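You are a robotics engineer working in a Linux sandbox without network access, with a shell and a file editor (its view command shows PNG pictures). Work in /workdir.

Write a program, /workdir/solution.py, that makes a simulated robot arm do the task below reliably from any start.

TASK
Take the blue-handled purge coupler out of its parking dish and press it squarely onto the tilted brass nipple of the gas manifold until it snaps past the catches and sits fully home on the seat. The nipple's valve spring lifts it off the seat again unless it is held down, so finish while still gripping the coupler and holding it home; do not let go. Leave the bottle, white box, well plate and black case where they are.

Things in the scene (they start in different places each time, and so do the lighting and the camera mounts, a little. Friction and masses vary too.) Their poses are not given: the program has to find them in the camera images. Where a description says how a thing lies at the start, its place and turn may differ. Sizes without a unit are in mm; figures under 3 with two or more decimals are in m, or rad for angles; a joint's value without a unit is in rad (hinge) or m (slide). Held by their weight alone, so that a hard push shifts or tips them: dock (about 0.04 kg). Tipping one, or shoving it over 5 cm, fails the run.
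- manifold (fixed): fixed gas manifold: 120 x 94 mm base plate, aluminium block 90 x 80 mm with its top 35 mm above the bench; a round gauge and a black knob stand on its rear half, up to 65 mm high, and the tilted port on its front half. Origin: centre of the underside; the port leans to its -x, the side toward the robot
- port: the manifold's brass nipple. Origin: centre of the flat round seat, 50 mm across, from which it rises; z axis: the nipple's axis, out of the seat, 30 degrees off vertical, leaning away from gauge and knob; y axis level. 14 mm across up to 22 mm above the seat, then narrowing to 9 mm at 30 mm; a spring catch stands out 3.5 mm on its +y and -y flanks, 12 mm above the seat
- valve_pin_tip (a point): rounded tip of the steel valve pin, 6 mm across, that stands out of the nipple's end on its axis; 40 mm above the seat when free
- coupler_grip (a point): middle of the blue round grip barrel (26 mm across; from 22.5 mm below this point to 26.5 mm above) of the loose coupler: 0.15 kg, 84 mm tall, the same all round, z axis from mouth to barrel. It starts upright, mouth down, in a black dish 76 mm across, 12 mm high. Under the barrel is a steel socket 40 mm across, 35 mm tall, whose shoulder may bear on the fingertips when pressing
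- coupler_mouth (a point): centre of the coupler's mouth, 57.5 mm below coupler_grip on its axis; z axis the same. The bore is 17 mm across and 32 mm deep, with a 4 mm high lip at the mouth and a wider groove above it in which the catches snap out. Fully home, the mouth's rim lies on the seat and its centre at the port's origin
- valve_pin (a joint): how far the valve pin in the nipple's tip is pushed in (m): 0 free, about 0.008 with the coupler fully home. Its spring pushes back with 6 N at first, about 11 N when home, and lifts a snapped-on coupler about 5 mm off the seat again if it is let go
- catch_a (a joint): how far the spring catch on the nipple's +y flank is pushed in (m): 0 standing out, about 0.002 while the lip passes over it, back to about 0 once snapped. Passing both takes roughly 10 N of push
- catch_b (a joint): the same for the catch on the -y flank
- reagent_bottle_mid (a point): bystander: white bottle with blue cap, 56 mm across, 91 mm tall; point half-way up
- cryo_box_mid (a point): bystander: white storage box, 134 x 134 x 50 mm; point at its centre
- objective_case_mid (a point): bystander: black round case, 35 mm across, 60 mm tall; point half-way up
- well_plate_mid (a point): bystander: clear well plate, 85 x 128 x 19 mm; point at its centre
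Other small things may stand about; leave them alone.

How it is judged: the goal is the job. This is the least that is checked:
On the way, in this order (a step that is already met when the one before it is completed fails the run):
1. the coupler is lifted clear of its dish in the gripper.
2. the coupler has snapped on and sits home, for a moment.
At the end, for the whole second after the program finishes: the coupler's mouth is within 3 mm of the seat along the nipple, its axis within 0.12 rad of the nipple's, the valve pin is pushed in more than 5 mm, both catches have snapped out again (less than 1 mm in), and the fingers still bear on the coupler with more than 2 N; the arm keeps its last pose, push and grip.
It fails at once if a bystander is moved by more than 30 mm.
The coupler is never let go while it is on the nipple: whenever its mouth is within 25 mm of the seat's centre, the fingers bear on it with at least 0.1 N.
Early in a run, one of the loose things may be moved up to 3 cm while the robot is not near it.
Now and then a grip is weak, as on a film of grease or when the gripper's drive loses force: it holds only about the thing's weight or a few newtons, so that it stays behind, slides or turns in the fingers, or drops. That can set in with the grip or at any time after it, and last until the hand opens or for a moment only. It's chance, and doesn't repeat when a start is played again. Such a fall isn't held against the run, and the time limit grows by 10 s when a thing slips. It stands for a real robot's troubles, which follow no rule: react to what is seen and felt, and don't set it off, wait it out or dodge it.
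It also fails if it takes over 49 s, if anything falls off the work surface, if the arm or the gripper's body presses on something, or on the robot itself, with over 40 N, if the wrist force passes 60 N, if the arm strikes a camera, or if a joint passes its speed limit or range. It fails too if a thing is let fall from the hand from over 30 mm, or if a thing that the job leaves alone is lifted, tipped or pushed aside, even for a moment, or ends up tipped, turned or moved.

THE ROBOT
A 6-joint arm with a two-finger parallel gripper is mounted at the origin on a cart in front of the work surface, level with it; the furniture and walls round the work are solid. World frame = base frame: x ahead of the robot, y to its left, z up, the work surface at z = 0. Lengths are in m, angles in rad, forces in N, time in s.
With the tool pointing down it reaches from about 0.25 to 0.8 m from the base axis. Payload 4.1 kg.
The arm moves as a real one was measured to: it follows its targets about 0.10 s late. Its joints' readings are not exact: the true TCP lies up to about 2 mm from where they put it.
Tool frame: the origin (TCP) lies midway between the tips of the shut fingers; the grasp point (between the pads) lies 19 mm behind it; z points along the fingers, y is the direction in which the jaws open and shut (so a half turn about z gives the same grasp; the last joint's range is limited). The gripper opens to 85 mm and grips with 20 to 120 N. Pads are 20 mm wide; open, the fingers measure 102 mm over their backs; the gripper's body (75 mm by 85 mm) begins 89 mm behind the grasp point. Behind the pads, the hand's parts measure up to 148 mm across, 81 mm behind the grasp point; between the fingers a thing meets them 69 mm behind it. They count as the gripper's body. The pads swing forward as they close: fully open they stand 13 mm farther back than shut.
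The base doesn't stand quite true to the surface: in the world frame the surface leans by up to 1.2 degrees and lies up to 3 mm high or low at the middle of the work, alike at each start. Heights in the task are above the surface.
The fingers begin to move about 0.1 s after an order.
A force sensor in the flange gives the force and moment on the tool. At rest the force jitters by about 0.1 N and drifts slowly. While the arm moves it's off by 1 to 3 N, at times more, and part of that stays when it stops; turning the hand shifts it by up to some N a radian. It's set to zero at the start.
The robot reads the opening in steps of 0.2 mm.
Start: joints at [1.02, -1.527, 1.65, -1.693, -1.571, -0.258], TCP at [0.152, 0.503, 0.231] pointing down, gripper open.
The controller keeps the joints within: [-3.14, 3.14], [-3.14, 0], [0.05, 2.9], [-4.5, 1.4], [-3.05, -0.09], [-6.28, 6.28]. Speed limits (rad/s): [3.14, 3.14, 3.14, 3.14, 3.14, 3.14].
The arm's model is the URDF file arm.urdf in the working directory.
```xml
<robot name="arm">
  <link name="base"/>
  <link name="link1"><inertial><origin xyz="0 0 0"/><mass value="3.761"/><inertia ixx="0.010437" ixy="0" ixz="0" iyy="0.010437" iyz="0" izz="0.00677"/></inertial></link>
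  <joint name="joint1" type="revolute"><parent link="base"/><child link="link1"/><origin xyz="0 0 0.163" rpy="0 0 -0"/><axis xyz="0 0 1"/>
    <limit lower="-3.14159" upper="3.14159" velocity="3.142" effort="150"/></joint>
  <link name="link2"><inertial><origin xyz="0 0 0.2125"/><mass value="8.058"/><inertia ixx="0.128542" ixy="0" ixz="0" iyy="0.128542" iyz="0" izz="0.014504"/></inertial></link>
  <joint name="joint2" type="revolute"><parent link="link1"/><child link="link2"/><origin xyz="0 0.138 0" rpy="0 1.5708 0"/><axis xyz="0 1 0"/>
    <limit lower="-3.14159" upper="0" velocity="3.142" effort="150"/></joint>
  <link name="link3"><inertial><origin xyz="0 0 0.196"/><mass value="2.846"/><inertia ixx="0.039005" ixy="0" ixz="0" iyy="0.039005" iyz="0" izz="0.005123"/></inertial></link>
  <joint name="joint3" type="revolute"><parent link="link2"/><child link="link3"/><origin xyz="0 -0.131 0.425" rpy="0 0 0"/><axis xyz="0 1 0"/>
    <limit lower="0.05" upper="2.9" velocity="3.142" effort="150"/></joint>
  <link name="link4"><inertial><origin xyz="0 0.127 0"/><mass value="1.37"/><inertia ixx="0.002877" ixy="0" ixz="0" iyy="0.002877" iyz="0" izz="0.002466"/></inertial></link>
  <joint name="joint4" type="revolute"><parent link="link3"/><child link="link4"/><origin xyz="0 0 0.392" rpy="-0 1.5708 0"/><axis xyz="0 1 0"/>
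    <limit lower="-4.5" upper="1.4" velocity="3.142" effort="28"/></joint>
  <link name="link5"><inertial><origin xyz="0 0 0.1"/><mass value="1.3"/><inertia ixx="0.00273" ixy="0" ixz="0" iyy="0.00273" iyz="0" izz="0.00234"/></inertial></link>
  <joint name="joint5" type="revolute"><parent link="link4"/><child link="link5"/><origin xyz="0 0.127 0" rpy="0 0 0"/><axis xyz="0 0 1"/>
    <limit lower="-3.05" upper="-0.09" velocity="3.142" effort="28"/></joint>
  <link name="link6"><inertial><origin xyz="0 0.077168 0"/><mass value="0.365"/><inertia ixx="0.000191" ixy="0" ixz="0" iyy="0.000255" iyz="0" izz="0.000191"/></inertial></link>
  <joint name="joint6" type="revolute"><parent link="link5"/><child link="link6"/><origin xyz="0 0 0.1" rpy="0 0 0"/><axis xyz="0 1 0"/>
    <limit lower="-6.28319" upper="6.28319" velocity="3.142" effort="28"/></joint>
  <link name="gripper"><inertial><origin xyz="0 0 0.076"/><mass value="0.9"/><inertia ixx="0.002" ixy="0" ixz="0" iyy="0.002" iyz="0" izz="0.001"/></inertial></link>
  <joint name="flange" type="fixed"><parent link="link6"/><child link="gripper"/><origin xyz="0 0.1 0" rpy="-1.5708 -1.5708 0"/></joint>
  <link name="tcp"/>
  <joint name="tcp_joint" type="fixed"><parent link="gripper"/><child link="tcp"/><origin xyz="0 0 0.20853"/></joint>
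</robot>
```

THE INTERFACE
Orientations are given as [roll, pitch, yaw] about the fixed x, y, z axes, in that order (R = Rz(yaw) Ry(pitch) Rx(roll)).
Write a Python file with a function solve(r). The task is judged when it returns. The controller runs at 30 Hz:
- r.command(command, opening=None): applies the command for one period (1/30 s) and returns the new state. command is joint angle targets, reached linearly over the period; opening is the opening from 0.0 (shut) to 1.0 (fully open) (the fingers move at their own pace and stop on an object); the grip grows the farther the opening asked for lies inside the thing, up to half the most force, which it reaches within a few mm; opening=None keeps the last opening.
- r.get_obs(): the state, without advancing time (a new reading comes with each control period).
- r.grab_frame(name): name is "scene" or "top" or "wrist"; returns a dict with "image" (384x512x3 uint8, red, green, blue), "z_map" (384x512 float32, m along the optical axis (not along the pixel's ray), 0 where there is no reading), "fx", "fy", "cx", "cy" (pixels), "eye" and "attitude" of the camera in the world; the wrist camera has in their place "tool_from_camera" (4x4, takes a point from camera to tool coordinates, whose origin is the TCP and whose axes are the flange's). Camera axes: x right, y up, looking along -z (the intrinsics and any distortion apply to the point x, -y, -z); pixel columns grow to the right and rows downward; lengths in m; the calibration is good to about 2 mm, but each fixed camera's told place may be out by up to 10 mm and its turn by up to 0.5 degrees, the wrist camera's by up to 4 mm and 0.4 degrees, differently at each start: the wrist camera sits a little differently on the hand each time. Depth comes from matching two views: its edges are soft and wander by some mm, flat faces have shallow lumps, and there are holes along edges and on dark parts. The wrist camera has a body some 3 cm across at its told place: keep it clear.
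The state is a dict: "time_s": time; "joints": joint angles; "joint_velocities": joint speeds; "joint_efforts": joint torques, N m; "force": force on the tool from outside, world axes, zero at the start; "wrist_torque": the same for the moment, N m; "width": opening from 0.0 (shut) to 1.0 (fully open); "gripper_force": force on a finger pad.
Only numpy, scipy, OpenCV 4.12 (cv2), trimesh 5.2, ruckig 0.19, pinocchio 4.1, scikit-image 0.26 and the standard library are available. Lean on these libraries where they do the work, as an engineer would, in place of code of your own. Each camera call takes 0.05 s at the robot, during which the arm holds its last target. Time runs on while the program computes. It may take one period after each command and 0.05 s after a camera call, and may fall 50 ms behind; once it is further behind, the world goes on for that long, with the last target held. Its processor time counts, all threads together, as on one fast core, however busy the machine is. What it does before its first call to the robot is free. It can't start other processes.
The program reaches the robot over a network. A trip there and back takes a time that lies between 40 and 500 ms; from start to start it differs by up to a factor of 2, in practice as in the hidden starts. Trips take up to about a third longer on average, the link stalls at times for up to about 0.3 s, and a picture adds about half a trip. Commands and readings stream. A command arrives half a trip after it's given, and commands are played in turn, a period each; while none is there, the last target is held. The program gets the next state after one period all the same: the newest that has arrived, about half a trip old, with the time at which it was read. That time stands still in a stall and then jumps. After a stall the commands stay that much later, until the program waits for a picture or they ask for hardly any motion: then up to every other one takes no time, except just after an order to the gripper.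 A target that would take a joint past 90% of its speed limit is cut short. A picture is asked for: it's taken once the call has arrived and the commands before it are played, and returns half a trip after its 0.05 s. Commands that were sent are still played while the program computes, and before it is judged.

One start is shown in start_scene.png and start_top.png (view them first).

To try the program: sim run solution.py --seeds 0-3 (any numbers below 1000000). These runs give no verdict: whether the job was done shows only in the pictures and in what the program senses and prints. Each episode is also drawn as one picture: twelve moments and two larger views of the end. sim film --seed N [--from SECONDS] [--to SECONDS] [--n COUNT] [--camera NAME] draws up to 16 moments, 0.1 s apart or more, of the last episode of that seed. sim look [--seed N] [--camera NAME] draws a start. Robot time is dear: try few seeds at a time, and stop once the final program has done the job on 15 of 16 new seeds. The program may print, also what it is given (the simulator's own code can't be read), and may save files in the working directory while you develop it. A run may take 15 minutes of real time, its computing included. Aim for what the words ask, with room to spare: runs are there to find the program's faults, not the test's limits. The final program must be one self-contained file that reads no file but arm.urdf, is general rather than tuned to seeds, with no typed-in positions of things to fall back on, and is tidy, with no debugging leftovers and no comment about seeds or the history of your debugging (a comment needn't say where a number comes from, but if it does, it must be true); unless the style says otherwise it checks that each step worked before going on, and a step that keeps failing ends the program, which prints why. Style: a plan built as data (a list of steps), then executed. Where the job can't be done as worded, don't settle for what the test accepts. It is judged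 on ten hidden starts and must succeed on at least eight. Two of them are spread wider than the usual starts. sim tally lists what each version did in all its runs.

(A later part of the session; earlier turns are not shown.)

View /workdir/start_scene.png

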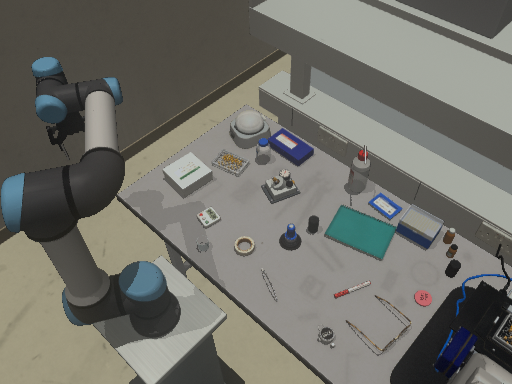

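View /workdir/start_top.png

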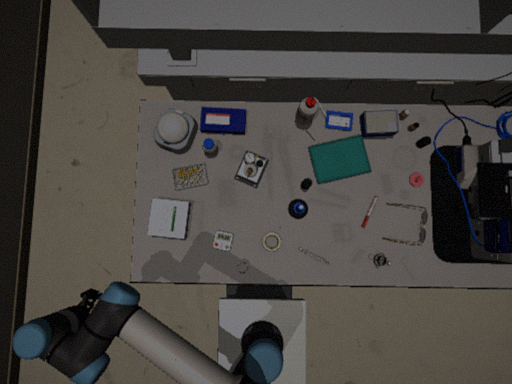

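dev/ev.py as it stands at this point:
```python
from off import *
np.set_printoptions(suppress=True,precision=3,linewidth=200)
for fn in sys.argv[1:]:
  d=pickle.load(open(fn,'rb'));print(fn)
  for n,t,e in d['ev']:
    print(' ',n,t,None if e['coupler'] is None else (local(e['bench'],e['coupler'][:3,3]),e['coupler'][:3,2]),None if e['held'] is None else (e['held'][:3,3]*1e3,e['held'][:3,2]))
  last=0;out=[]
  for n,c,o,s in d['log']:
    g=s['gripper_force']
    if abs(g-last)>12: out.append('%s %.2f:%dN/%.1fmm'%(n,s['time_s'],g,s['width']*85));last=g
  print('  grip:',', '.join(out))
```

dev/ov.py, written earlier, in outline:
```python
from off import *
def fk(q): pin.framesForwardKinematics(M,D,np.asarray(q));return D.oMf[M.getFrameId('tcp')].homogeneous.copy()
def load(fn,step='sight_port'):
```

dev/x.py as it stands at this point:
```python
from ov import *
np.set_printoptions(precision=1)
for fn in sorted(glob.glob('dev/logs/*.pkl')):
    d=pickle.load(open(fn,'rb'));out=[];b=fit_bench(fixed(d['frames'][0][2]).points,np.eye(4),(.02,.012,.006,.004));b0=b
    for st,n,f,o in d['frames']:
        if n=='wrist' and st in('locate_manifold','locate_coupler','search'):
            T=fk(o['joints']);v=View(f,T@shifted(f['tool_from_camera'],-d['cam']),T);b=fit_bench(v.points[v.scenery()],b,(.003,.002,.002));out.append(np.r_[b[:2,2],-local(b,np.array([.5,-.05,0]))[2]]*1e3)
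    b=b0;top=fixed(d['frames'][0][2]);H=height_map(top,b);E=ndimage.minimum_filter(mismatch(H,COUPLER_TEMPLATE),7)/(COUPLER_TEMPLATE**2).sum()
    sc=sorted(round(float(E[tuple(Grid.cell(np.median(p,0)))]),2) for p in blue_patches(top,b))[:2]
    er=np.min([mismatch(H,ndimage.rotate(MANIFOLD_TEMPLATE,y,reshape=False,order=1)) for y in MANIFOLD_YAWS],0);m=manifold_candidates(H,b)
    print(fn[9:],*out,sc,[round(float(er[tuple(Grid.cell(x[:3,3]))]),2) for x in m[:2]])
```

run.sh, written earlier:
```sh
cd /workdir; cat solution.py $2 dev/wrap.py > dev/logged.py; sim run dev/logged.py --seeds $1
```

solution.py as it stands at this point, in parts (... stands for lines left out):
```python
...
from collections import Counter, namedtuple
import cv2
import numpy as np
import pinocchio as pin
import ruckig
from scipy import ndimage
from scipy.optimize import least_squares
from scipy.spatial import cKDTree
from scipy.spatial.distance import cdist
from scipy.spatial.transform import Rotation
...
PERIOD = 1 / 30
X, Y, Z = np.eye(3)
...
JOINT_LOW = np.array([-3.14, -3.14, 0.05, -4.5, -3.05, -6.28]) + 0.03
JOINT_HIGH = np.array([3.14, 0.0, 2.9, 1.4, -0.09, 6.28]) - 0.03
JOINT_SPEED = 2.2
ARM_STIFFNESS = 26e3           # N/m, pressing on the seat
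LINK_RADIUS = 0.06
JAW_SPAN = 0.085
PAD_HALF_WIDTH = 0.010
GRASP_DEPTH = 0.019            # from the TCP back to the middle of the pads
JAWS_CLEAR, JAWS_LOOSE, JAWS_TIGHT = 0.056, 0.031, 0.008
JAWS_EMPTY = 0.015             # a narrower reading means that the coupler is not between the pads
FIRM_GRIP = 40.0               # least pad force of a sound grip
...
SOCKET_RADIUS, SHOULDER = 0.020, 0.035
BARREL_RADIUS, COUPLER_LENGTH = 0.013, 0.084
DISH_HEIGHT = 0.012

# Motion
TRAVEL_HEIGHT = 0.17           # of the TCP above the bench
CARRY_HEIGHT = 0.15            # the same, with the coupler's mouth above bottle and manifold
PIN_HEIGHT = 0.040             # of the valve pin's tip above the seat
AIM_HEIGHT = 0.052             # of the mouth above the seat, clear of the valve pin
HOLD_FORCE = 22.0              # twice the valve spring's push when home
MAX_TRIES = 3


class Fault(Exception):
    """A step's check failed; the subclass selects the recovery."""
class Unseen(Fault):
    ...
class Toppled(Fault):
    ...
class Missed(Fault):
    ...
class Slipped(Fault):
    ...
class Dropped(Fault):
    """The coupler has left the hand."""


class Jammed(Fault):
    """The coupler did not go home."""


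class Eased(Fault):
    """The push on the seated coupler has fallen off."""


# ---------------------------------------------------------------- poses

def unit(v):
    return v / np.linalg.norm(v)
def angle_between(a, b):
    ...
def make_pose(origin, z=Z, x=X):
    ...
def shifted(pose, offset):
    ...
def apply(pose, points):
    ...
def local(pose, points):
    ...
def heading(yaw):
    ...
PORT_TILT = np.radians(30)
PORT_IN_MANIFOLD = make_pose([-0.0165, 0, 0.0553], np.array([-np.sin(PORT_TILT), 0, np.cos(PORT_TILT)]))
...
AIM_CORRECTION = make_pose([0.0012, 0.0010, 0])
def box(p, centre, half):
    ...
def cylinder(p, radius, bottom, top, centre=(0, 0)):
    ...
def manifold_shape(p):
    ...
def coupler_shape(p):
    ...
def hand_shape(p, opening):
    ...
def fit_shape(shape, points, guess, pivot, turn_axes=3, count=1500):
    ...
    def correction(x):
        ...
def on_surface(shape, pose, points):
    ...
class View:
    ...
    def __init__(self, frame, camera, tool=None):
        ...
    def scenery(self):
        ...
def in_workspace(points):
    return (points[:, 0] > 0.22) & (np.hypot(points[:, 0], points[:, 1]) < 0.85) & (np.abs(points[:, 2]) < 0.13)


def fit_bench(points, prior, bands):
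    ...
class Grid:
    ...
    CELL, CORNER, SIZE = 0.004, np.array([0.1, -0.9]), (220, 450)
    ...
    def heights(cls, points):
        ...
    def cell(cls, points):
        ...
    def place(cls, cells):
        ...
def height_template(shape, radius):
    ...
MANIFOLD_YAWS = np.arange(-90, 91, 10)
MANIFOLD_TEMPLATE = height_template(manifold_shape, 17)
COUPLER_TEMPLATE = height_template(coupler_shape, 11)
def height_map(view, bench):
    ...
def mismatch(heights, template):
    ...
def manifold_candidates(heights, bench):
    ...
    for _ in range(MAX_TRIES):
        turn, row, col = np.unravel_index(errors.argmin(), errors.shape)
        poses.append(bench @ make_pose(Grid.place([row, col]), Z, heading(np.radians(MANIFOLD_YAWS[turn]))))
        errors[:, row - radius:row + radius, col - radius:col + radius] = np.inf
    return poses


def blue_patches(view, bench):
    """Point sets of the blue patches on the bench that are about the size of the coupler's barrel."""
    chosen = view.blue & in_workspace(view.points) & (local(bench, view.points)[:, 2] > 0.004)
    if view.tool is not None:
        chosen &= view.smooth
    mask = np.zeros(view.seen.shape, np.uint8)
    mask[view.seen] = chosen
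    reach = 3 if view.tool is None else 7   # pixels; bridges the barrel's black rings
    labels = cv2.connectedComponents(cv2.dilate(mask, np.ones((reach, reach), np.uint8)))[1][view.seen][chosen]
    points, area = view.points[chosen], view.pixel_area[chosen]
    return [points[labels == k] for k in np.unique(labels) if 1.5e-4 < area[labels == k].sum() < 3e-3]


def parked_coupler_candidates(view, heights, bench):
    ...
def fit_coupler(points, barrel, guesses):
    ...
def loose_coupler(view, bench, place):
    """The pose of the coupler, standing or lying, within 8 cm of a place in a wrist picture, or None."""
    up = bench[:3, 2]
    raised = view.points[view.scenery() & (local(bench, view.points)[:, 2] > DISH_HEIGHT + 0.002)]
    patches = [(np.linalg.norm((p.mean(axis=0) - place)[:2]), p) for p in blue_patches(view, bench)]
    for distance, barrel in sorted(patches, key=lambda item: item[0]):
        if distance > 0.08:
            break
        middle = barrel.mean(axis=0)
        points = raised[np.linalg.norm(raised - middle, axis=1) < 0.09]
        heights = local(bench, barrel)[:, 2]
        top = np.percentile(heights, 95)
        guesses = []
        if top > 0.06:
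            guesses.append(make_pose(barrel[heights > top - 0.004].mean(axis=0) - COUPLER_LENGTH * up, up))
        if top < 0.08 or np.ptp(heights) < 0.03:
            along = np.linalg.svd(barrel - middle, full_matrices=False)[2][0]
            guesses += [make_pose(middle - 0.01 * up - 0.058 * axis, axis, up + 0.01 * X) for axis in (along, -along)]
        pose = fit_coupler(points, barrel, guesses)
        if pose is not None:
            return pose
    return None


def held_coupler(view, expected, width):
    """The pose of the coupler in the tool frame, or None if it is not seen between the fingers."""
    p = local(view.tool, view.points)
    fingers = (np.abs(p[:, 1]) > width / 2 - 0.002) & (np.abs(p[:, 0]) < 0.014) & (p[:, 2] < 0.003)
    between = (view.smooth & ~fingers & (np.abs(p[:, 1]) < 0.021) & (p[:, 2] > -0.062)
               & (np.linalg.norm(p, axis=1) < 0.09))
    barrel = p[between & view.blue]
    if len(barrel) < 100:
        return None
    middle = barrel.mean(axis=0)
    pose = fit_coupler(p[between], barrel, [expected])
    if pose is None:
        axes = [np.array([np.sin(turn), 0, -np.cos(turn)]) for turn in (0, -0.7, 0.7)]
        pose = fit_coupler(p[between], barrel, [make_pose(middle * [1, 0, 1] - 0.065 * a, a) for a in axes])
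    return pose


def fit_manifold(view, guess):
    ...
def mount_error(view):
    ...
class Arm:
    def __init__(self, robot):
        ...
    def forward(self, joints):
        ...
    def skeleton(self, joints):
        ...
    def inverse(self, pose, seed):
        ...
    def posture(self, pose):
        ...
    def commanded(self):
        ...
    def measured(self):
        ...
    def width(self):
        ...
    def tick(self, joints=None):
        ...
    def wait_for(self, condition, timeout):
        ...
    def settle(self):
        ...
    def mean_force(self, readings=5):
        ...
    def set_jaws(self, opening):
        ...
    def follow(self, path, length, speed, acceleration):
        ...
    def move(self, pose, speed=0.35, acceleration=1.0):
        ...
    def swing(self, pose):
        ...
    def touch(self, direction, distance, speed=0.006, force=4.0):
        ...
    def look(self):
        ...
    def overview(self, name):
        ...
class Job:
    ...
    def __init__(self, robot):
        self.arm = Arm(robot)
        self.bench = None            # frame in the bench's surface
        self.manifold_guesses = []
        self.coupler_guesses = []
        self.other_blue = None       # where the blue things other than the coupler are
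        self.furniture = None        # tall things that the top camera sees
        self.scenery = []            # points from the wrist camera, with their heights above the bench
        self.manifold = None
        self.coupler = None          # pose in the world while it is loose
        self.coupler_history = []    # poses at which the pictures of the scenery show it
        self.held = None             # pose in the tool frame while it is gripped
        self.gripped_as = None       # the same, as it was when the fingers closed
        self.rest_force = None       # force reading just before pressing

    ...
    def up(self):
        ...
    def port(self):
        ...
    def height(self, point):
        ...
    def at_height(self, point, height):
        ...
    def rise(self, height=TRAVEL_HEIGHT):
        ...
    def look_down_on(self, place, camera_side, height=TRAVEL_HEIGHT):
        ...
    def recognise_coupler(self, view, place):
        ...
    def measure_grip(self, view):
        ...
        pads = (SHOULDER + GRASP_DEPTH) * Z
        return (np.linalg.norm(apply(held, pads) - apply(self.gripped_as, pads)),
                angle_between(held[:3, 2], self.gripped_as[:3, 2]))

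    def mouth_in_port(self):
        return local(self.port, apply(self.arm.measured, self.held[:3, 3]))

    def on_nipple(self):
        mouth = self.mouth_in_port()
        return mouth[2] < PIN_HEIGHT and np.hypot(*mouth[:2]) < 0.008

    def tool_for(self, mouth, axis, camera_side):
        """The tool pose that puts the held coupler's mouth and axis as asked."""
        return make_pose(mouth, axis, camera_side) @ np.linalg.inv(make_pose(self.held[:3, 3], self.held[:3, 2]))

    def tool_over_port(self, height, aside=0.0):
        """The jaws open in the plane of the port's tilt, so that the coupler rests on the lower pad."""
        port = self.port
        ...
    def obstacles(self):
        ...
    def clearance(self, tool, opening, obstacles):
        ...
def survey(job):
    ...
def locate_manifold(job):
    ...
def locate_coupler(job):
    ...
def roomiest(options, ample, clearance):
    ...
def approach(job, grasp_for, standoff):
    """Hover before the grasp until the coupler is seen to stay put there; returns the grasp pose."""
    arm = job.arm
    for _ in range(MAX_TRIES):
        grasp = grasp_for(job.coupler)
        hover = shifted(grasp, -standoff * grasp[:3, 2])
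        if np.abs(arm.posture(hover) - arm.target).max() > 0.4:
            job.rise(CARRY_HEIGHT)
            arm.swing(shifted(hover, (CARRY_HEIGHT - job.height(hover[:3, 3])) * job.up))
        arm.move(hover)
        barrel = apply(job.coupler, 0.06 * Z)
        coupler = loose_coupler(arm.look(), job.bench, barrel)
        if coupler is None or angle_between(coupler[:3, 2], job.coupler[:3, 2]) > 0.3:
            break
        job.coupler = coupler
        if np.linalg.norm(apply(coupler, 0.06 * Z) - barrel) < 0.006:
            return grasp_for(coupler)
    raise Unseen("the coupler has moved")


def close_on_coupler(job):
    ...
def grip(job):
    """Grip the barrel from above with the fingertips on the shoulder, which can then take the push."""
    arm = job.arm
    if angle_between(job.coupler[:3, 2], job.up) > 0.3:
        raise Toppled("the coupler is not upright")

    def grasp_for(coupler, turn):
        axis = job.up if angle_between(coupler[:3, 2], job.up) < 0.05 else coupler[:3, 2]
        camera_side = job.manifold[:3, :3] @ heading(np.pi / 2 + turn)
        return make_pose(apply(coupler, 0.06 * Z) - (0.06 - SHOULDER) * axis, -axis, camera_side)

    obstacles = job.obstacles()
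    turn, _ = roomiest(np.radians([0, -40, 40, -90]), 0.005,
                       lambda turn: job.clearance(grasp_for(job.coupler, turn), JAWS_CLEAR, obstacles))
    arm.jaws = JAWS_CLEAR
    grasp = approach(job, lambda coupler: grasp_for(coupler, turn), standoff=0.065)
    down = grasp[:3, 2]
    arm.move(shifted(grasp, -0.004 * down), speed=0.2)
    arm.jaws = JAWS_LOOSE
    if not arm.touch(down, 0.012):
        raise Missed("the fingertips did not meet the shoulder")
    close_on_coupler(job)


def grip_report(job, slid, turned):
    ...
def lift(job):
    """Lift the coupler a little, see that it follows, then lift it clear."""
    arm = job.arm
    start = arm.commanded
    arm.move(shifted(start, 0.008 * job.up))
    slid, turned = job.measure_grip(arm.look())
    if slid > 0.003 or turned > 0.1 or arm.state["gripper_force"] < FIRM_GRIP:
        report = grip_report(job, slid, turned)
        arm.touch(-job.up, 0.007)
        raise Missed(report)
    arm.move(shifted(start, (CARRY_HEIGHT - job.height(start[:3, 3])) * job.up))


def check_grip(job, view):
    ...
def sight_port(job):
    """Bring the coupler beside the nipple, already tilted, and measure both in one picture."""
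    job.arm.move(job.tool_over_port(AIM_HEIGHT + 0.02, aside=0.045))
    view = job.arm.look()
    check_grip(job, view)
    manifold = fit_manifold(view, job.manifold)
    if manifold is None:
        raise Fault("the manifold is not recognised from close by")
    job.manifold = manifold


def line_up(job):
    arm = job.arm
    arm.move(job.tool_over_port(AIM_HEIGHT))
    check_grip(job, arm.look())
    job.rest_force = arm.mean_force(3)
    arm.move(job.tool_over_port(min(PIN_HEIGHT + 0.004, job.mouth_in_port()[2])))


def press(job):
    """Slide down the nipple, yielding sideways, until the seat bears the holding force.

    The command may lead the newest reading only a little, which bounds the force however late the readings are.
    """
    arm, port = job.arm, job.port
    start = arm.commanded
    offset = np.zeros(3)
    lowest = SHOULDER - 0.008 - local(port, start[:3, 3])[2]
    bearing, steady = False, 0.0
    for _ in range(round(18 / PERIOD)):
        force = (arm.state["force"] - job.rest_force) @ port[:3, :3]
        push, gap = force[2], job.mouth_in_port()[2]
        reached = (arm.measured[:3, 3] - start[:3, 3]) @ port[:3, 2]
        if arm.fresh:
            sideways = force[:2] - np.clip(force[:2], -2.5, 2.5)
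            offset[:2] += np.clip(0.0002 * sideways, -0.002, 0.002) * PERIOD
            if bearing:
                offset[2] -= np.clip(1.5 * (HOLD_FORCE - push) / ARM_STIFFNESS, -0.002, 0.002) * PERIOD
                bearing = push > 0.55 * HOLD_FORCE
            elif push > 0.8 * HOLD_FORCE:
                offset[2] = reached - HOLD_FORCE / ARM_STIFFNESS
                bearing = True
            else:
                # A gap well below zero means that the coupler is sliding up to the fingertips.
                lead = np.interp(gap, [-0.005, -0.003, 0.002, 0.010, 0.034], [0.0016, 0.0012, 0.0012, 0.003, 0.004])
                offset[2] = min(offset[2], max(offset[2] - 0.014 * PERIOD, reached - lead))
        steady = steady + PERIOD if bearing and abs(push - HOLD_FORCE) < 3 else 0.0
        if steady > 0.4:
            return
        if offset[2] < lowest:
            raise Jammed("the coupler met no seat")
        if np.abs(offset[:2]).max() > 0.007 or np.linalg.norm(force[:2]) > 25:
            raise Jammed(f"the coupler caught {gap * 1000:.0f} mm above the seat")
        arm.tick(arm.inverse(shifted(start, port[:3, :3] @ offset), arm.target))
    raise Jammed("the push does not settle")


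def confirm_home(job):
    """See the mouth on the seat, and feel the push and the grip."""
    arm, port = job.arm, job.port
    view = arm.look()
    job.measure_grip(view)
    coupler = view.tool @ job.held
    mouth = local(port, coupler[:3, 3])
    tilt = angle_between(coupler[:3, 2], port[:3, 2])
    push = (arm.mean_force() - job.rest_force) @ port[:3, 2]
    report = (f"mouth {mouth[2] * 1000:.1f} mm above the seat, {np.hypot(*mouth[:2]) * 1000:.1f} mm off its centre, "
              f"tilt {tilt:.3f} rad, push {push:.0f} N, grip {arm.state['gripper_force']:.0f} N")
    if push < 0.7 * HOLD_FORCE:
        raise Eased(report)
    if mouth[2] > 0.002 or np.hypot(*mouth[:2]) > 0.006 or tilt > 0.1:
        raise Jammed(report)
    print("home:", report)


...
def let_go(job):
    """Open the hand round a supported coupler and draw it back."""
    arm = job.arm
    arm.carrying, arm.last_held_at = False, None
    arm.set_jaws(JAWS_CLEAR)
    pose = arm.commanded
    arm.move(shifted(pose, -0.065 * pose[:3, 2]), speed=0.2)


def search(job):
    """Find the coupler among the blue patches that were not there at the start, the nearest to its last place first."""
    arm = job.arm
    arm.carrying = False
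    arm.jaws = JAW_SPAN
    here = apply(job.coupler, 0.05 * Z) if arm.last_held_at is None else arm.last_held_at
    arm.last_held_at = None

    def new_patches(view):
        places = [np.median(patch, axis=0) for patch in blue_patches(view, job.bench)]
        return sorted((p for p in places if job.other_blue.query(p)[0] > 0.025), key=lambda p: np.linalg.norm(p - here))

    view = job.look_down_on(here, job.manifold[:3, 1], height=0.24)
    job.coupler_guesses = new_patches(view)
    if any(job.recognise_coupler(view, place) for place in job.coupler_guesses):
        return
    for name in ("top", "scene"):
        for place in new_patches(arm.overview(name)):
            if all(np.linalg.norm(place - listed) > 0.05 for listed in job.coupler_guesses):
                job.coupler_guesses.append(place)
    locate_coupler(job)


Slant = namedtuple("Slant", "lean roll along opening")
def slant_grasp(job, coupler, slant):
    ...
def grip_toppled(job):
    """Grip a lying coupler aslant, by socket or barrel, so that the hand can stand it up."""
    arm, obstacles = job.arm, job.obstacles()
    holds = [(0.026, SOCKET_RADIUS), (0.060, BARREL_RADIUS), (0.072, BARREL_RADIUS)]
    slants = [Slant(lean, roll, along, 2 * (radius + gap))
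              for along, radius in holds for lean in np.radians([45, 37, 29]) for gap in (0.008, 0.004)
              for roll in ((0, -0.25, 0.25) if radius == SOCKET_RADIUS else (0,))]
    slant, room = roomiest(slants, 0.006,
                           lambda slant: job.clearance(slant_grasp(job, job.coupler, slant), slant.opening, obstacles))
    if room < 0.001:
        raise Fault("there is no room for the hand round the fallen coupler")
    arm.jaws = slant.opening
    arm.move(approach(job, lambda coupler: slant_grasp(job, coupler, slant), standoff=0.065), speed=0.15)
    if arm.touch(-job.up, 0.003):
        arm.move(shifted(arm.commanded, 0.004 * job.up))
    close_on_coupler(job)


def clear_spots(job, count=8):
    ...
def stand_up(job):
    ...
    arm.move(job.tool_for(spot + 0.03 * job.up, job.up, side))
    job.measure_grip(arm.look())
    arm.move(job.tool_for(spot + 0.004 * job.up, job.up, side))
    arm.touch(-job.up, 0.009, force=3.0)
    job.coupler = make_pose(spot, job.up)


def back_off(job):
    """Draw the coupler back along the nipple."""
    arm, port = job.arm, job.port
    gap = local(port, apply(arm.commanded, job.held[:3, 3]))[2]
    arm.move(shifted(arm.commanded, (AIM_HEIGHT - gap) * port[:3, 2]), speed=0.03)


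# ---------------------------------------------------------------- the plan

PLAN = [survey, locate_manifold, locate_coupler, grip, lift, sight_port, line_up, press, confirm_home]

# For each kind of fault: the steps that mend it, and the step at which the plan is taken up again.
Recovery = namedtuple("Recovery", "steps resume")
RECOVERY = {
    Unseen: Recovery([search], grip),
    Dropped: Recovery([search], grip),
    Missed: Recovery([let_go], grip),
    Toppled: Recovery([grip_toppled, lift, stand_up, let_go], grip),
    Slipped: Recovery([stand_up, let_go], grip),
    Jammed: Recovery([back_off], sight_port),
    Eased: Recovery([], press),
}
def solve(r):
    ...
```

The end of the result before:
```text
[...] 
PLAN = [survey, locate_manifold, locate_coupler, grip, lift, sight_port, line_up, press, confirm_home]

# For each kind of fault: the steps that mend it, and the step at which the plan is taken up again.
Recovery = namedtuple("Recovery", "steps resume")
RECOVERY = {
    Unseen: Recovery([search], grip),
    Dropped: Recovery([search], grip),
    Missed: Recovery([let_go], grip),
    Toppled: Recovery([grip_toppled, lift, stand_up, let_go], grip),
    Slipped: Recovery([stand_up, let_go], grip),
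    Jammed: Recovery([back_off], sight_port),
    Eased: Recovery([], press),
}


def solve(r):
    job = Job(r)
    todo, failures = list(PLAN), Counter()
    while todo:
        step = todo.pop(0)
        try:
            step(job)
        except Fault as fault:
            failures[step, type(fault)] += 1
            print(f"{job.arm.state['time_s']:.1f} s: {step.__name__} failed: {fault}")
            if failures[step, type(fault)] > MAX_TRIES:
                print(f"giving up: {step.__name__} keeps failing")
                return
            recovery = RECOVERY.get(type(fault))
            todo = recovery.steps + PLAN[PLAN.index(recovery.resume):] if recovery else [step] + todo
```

```bash
cd /workdir; python - <<'E'
exec(open('dev/ed.py').read())
rep("AIM_HEIGHT = 0.052 ","AIM_HEIGHT = 0.060 ")
rep("AIM_HEIGHT + 0.02, aside","AIM_HEIGHT + 0.012, aside")
rep("(np.abs(points[:, 2]) < 0.13)","(np.abs(points[:, 2]) < 0.16)")
between("        guesses = []\n","        if pose is not None:\n            return pose",'''        pose = None
        if top > 0.06:
            standing = make_pose(barrel[heights > top - 0.004].mean(axis=0) - COUPLER_LENGTH * up, up)
            pose = fit_coupler(points, barrel, [standing])
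        if pose is None:
            along = np.linalg.svd(barrel - middle, full_matrices=False)[2][0]
            lying = [make_pose(middle - 0.01 * up - 0.058 * axis, axis, up + 0.01 * X) for axis in (along, -along)]
            pose = fit_coupler(points, barrel, lying)
''')
between("    def on_nipple(self)","    def tool_for(self",'''    def on_nipple(self):
        """Whether the coupler, held or loose, has its mouth over the valve pin or further down."""
        mouth = self.mouth_in_port() if self.arm.carrying else local(self.port, self.coupler[:3, 3])
        return -0.005 < mouth[2] < PIN_HEIGHT and np.hypot(*mouth[:2]) < 0.008

''')
rep('''job.up) > 0.3:
        raise Toppled''','''job.up) > 0.3 and not job.on_nipple():
        raise Toppled''')
rep("arm.swing(shifted(hover, (CARRY_HEIGHT - job.height(hover[:3, 3])) * job.up))","arm.swing(shifted(hover, max(CARRY_HEIGHT - job.height(hover[:3, 3]), 0) * job.up))")
rep('''    arm.move(shifted(start, 0.008 * job.up))''','''    away = job.port[:3, 2] if job.on_nipple() else job.up
    arm.move(shifted(start, 0.008 * away))''')
rep("arm.touch(-job.up, 0.007)","arm.touch(-away, 0.007)")
rep("(CARRY_HEIGHT - job.height(start[:3, 3])) * job.up))","(CARRY_HEIGHT - job.height(start[:3, 3])) * away))")
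rep("SHOULDER - 0.008 - local","SHOULDER - 0.010 - local")
between("                # A gap well below zero","                offset[2] = min(offset[2]",'''                offset[2] = min(offset[2], max(offset[2] - 0.014 * PERIOD, reached - allowed_lead(gap, push)))
#X''')
between("#X","        steady = steady +","")
rep("def press(job):",'''def allowed_lead(gap, push):
    """How far the command may run ahead of the newest reading; this bounds the force however late readings are.

    The seat is near when the gap is small or, should the coupler have slid unseen, when the valve spring is felt.
    A gap well below zero means that the coupler is sliding back up to the fingertips.
    """
    by_gap = np.interp(gap, [-0.005, -0.003, 0.002, 0.010, 0.034], [0.002, 0.0012, 0.0012, 0.003, 0.004])
    return min(by_gap, np.interp(push, [3.5, 7.5], [0.004, 0.0012]))


def press(job):''')
between('''until the seat bears the holding force.\n''',"    arm, port = job.arm, job.port\n    start",'''until the seat bears the holding force."""\n''')
rep('''    print("home:", report)''','''    if arm.state["gripper_force"] < 3:
        raise Fault(report)
    print("home:", report)''')
rep("    arm.set_jaws(JAWS_CLEAR)\n","    arm.set_jaws(min(arm.width + 0.018, JAWS_CLEAR))\n")
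rep('''"""Find the coupler among the blue patches that were not there at the start, the nearest to its last place first."""''','''"""Find the coupler among the blue patches that were not there at the start, the nearest first."""''')
save()
E
cat > dev/slip.py <<'E'
_S={'n':0}
def HOOK(R,c,o):
    if R.step=='press': _S['n']+=1
    if _S['n']==1: print('TEST: fingers loosened at the start of press')
    if 1<=_S['n']<14: o=0.335
    return c,o
E
cat > dev/fall.py <<'E'
_S={'n':0,'done':False}
def fall(job):
    if _S['done']: return
    _S['done']=True;a=job.arm;print('TEST: coupler left on the nipple')
    a.move(job.tool_over_port(.02),speed=.03);a.carrying=False;a.set_jaws(.04);a.move(shifted(a.commanded,.06*job.port[:3,2]));a.last_held_at=a.measured[:3,3];raise Dropped('test')
PLAN.insert(PLAN.index(press),fall)
E
cat > dev/turn.py <<'E'
_S={'done':False}
def pretend(job):
    if not _S['done']: _S['done']=True;raise Slipped('TEST')
PLAN.insert(PLAN.index(line_up),pretend)
E
sh dev/run.sh 11 dev/slip.py; sh dev/run.sh 12 dev/fall.py; sh dev/run.sh 13 dev/turn.py
```

```text
seed 11: ran (19.45 s, 0.87 s of it while the program computed)
  peaks (forces smoothed over 0.04 s; joint_speed as a share of its limit): {'wrist_N': 29.89, 'joint_speed': 0.41}
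  printed:
    TEST: fingers loosened at the start of press
    home: mouth 1.2 mm above the seat, 1.8 mm off its centre, tilt 0.092 rad, push 23 N, grip 63 N
    1 s later: F [-2.2 -1.8 22.5] grip 62.8 w 20.5
    survey 0.5 locate_manifold 2.4 locate_coupler 4.2 grip 8.5 lift 10.1 sight_port 11.9 line_up 13.7 press 16.0 confirm_home 17.1
    dev/logs/23059229.pkl cam [-2.7  1.2  0. ] man (array([0.495, 0.05 ]), -24) held (array([-0.4, -1.2, 64.6]), array([0.081, 0.001]))
seed 11 drawn, picture: /workdir/pics/film_28_11.png
1 run
seed 12: ran (40.57 s, 1.02 s of it while the program computed)
  peaks (forces smoothed over 0.04 s; joint_speed as a share of its limit): {'wrist_N': 12.39, 'joint_speed': 0.7}
  printed:
    TEST: coupler left on the nipple
    17.0 s: fall failed: test
    21.6 s: grip failed: the coupler has moved
    27.0 s: grip failed: the coupler has moved
    32.5 s: grip failed: the coupler has moved
    38.2 s: grip failed: the coupler has moved
    giving up: grip keeps failing
    1 s later: F [1.1 0.3 0.9] grip 0.0 w 56.1
    survey 0.6 locate_manifold 2.6 locate_coupler 4.5 grip 9.4 lift 11.1 sight_port 13.2 line_up 15.0 fall 17.0 search 18.9 grip 21.6 search 24.2 grip 27.0 search 29.7 grip 32.5 search 35.3 grip 38.2
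    dev/logs/23264607.pkl cam [ 1.4 -0.2  0. ] man (array([0.594, 0.154]), -16) held (array([ 1. , -0.5, 31.2]), array([-0.01 , -0.002]))
seed 12 drawn, picture: /workdir/pics/film_29_12.png
1 run
seed 13: ran (35.46 s, 0.75 s of it while the program computed)
  peaks (forces smoothed over 0.04 s; joint_speed as a share of its limit): {'wrist_N': 24.64, 'joint_speed': 0.58}
  printed:
    12.6 s: pretend failed: TEST
    home: mouth -0.5 mm above the seat, 0.7 mm off its centre, tilt 0.009 rad, push 21 N, grip 64 N
    1 s later: F [-1.5 -0.5 21. ] grip 63.9 w 23.3
    survey 0.5 locate_manifold 2.6 locate_coupler 4.4 grip 9.1 lift 10.7 sight_port 12.6 pretend 12.6 stand_up 16.5 let_go 17.7 grip 22.1 lift 23.8 sight_port 25.4 pretend 25.4 line_up 27.1 press 32.1 confirm_home 33.1
    dev/logs/23464469.pkl cam [0.1 2.1 0. ] man (array([0.647, 0.072]), -12) held (array([ 0.9,  0.3, 32. ]), array([-0.01 , -0.002]))
seed 13 drawn, picture: /workdir/pics/film_30_13.png
1 run
```

```bash
cd /workdir; python dev/ev.py dev/logs/23264607.pkl | sed -n 9,14p; cat > dev/x.py <<'E'
from ov import *
d=pickle.load(open('dev/logs/23264607.pkl','rb'));e=[e for e in d['ev'] if e[0]=='search'][0][2];ims=[]
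port=e['manifold']@PORT_IN_MANIFOLD;print(local(port,e['coupler'][:3,3])*1e3,angle_between(port[:3,2],e['coupler'][:3,2]))
for st,n,f,o in d['frames']:
    if n=='wrist' and 17<o['time_s']<22:
        T=fk(o['joints']);v=View(f,T@shifted(f['tool_from_camera'],-d['cam']),T);ims.append(f['image'][...,::-1])
        print(st,[len(p) for p in blue_patches(v,e['bench'])],(v.pixel_area[v.blue&v.smooth]).sum());C=loose_coupler(v,e['bench'],apply(e['coupler'],.06*Z));print(None if C is None else (local(port,C[:3,3])*1e3,C[:3,2]))
cv2.imwrite('dev/a.png',np.hstack(ims))
E
python dev/x.py
```

```text
  fall 17.0 (array([ 0.479, -0.275,  0.005]), array([-0.034, -0.007,  0.999])) (array([ 0.964, -0.539, 31.201]), array([-0.01 , -0.002, -1.   ]))
  search 18.9 (array([0.572, 0.162, 0.073]), array([-0.896,  0.218,  0.388])) (array([ 0.964, -0.539, 31.201]), array([-0.01 , -0.002, -1.   ]))
  grip 21.6 (array([0.572, 0.162, 0.073]), array([-0.896,  0.218,  0.388])) (array([ 0.964, -0.539, 31.201]), array([-0.01 , -0.002, -1.   ]))
  search 24.2 (array([0.572, 0.162, 0.074]), array([-0.912,  0.211,  0.351])) (array([ 0.964, -0.539, 31.201]), array([-0.01 , -0.002, -1.   ]))
  grip 27.0 (array([0.572, 0.162, 0.074]), array([-0.912,  0.211,  0.351])) (array([ 0.964, -0.539, 31.201]), array([-0.01 , -0.002, -1.   ]))
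  search 29.7 (array([0.572, 0.162, 0.074]), array([-0.91 ,  0.245,  0.334])) (array([ 0.964, -0.539, 31.201]), array([-0.01 , -0.002, -1.   ]))
[ 3.72  1.35 19.16] 0.6388159736630576
search [1104, 1372] 0.0061089857
(array([ 3.74,  1.33, 19.16]), array([-0.9 ,  0.22,  0.39]))
grip [313, 74] 0.006805678
None
```

View /workdir/dev/a.png

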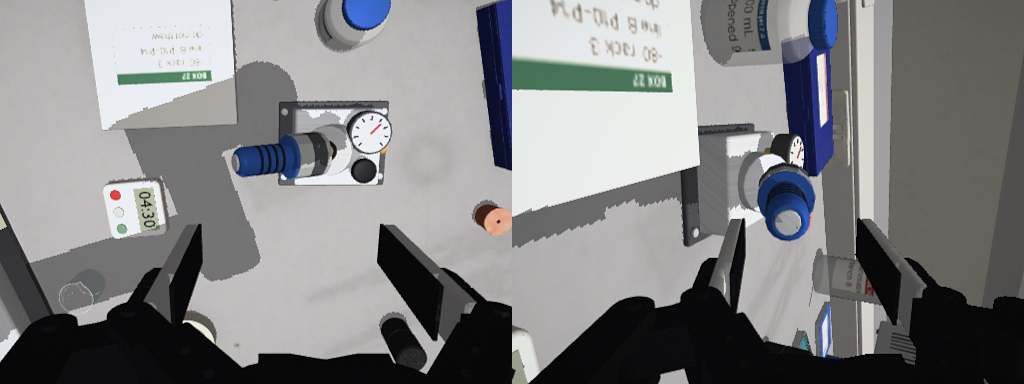

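```bash
cd /workdir; python - <<'E'
exec(open('dev/ed.py').read())
rep("def blue_patches(view, bench):","def blue_patches(view, bench, near=None):")
rep('''        chosen &= view.smooth
''','''        chosen &= view.smooth
    if near is not None:
        chosen &= np.linalg.norm(view.points - near, axis=1) < 0.1
''')
between("    patches = [(np.linalg.norm((p.mean","        middle = barrel.mean(axis=0)\n        points = raised",'''    for barrel in sorted(blue_patches(view, bench, place), key=lambda p: np.linalg.norm(p.mean(axis=0) - place)):
''')
rep("standing or lying, within 8 cm of a place","standing or lying, near a place")
rep(" > 0.3 and not job.on_nipple():"," > 0.3:")
between("    def on_nipple(self)","    def tool_for(self",'''    def on_nipple(self):
        mouth = self.mouth_in_port()
        return -0.005 < mouth[2] < PIN_HEIGHT and np.hypot(*mouth[:2]) < 0.008

''')
rep('''    start = arm.commanded
    away = job.port[:3, 2] if job.on_nipple() else job.up
''','''    away = job.up
    if job.on_nipple():
        square_up(job)
        away = job.port[:3, 2]
    start = arm.commanded
''')
rep("def back_off(job):",'''def square_up(job):
    """Ease the push and turn the coupler about its mouth until it is in line with the nipple."""
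    arm, axis = job.arm, job.port[:3, 2]
    pose = arm.commanded
    coupler = pose @ job.held
    turn = np.eye(4)
    turn[:3, :3] = Rotation.align_vectors(axis, coupler[:3, 2])[0].as_matrix()
    arm.move(shifted(turn @ shifted(pose, -coupler[:3, 3]), coupler[:3, 3] + 0.002 * axis), speed=0.015)
    arm.settle()


def back_off(job):''')
rep('''class Eased(Fault):
    """The push on the seated coupler has fallen off."""''','''class Unseated(Fault):
    """The coupler has snapped on, but sits askew or is not held down."""''')
between("    if push < 0.7 * HOLD_FORCE:","    if arm.state[\"gripper_force\"] < 3",'''    if mouth[2] > 0.006 or np.hypot(*mouth[:2]) > 0.006:
        raise Jammed(report)
    if mouth[2] > 0.0015 or tilt > 0.045 or push < 0.7 * HOLD_FORCE:
        raise Unseated(report)
''')
rep("Eased: Recovery([], press)","Unseated: Recovery([square_up], press)")
rep("    if room < 0.001:\n        raise Fault(\"there is no room for the hand round the fallen coupler\")","    if room < 0.001:\n        raise Fault(\"there is no room for the hand round the fallen coupler\")")
rep("    turn, _ = roomiest(np.radians([0, -40, 40, -90]), 0.005,\n                       lambda","    turn, _ = roomiest(np.radians([0, -40, 40, -90]), 0.005,\n                       lambda")
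save()
E
sh dev/run.sh 11 dev/slip.py; sh dev/run.sh 12 dev/fall.py
```

```text
seed 11: ran (22.5 s, 0.64 s of it while the program computed)
  peaks (forces smoothed over 0.04 s; joint_speed as a share of its limit): {'wrist_N': 29.76, 'joint_speed': 0.41}
  printed:
    TEST: fingers loosened at the start of press
    17.0 s: confirm_home failed: mouth 0.8 mm above the seat, 1.2 mm off its centre, tilt 0.075 rad, push 23 N, grip 63 N
    home: mouth -0.7 mm above the seat, 0.6 mm off its centre, tilt 0.017 rad, push 21 N, grip 63 N
    1 s later: F [-0.6 -0.4 21.4] grip 62.8 w 20.8
    survey 0.5 locate_manifold 2.4 locate_coupler 4.1 grip 8.4 lift 9.9 sight_port 11.8 line_up 13.6 press 16.0 confirm_home 17.0 square_up 17.7 press 19.2 confirm_home 20.1
    dev/logs/23660137.pkl cam [-2.8  1.2  0. ] man (array([0.495, 0.05 ]), -24) held (array([ 0.5, -1.3, 63.8]), array([0.052, 0.009]))
seed 11 drawn, picture: /workdir/pics/film_31_11.png
1 run
seed 12: stopped at 49.00 s: out of time (49.0 s, 1.09 s of it while the program computed)
  peaks (forces smoothed over 0.04 s; joint_speed as a share of its limit): {'wrist_N': 25.5, 'joint_speed': 0.69}
  printed:
    TEST: coupler left on the nipple
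    17.1 s: fall failed: test
    19.0 s: grip failed: the coupler is not upright
    survey 0.5 locate_manifold 2.6 locate_coupler 4.5 grip 9.5 lift 11.1 sight_port 13.3 line_up 15.1 fall 17.1 search 19.0 grip 19.0 grip_toppled 24.1 lift 27.2 stand_up 31.0 let_go 32.1 grip 39.1 lift 40.7 sight_port 42.2 line_up 44.1 fall 44.1 press 48.9
    dev/logs/23873870.pkl cam [ 1.5 -0.2  0. ] man (array([0.594, 0.154]), -17) held (array([ 0.9, -0.7, 31.2]), array([-0.008,  0.005]))
seed 12 drawn, picture: /workdir/pics/film_32_12.png
1 run
```

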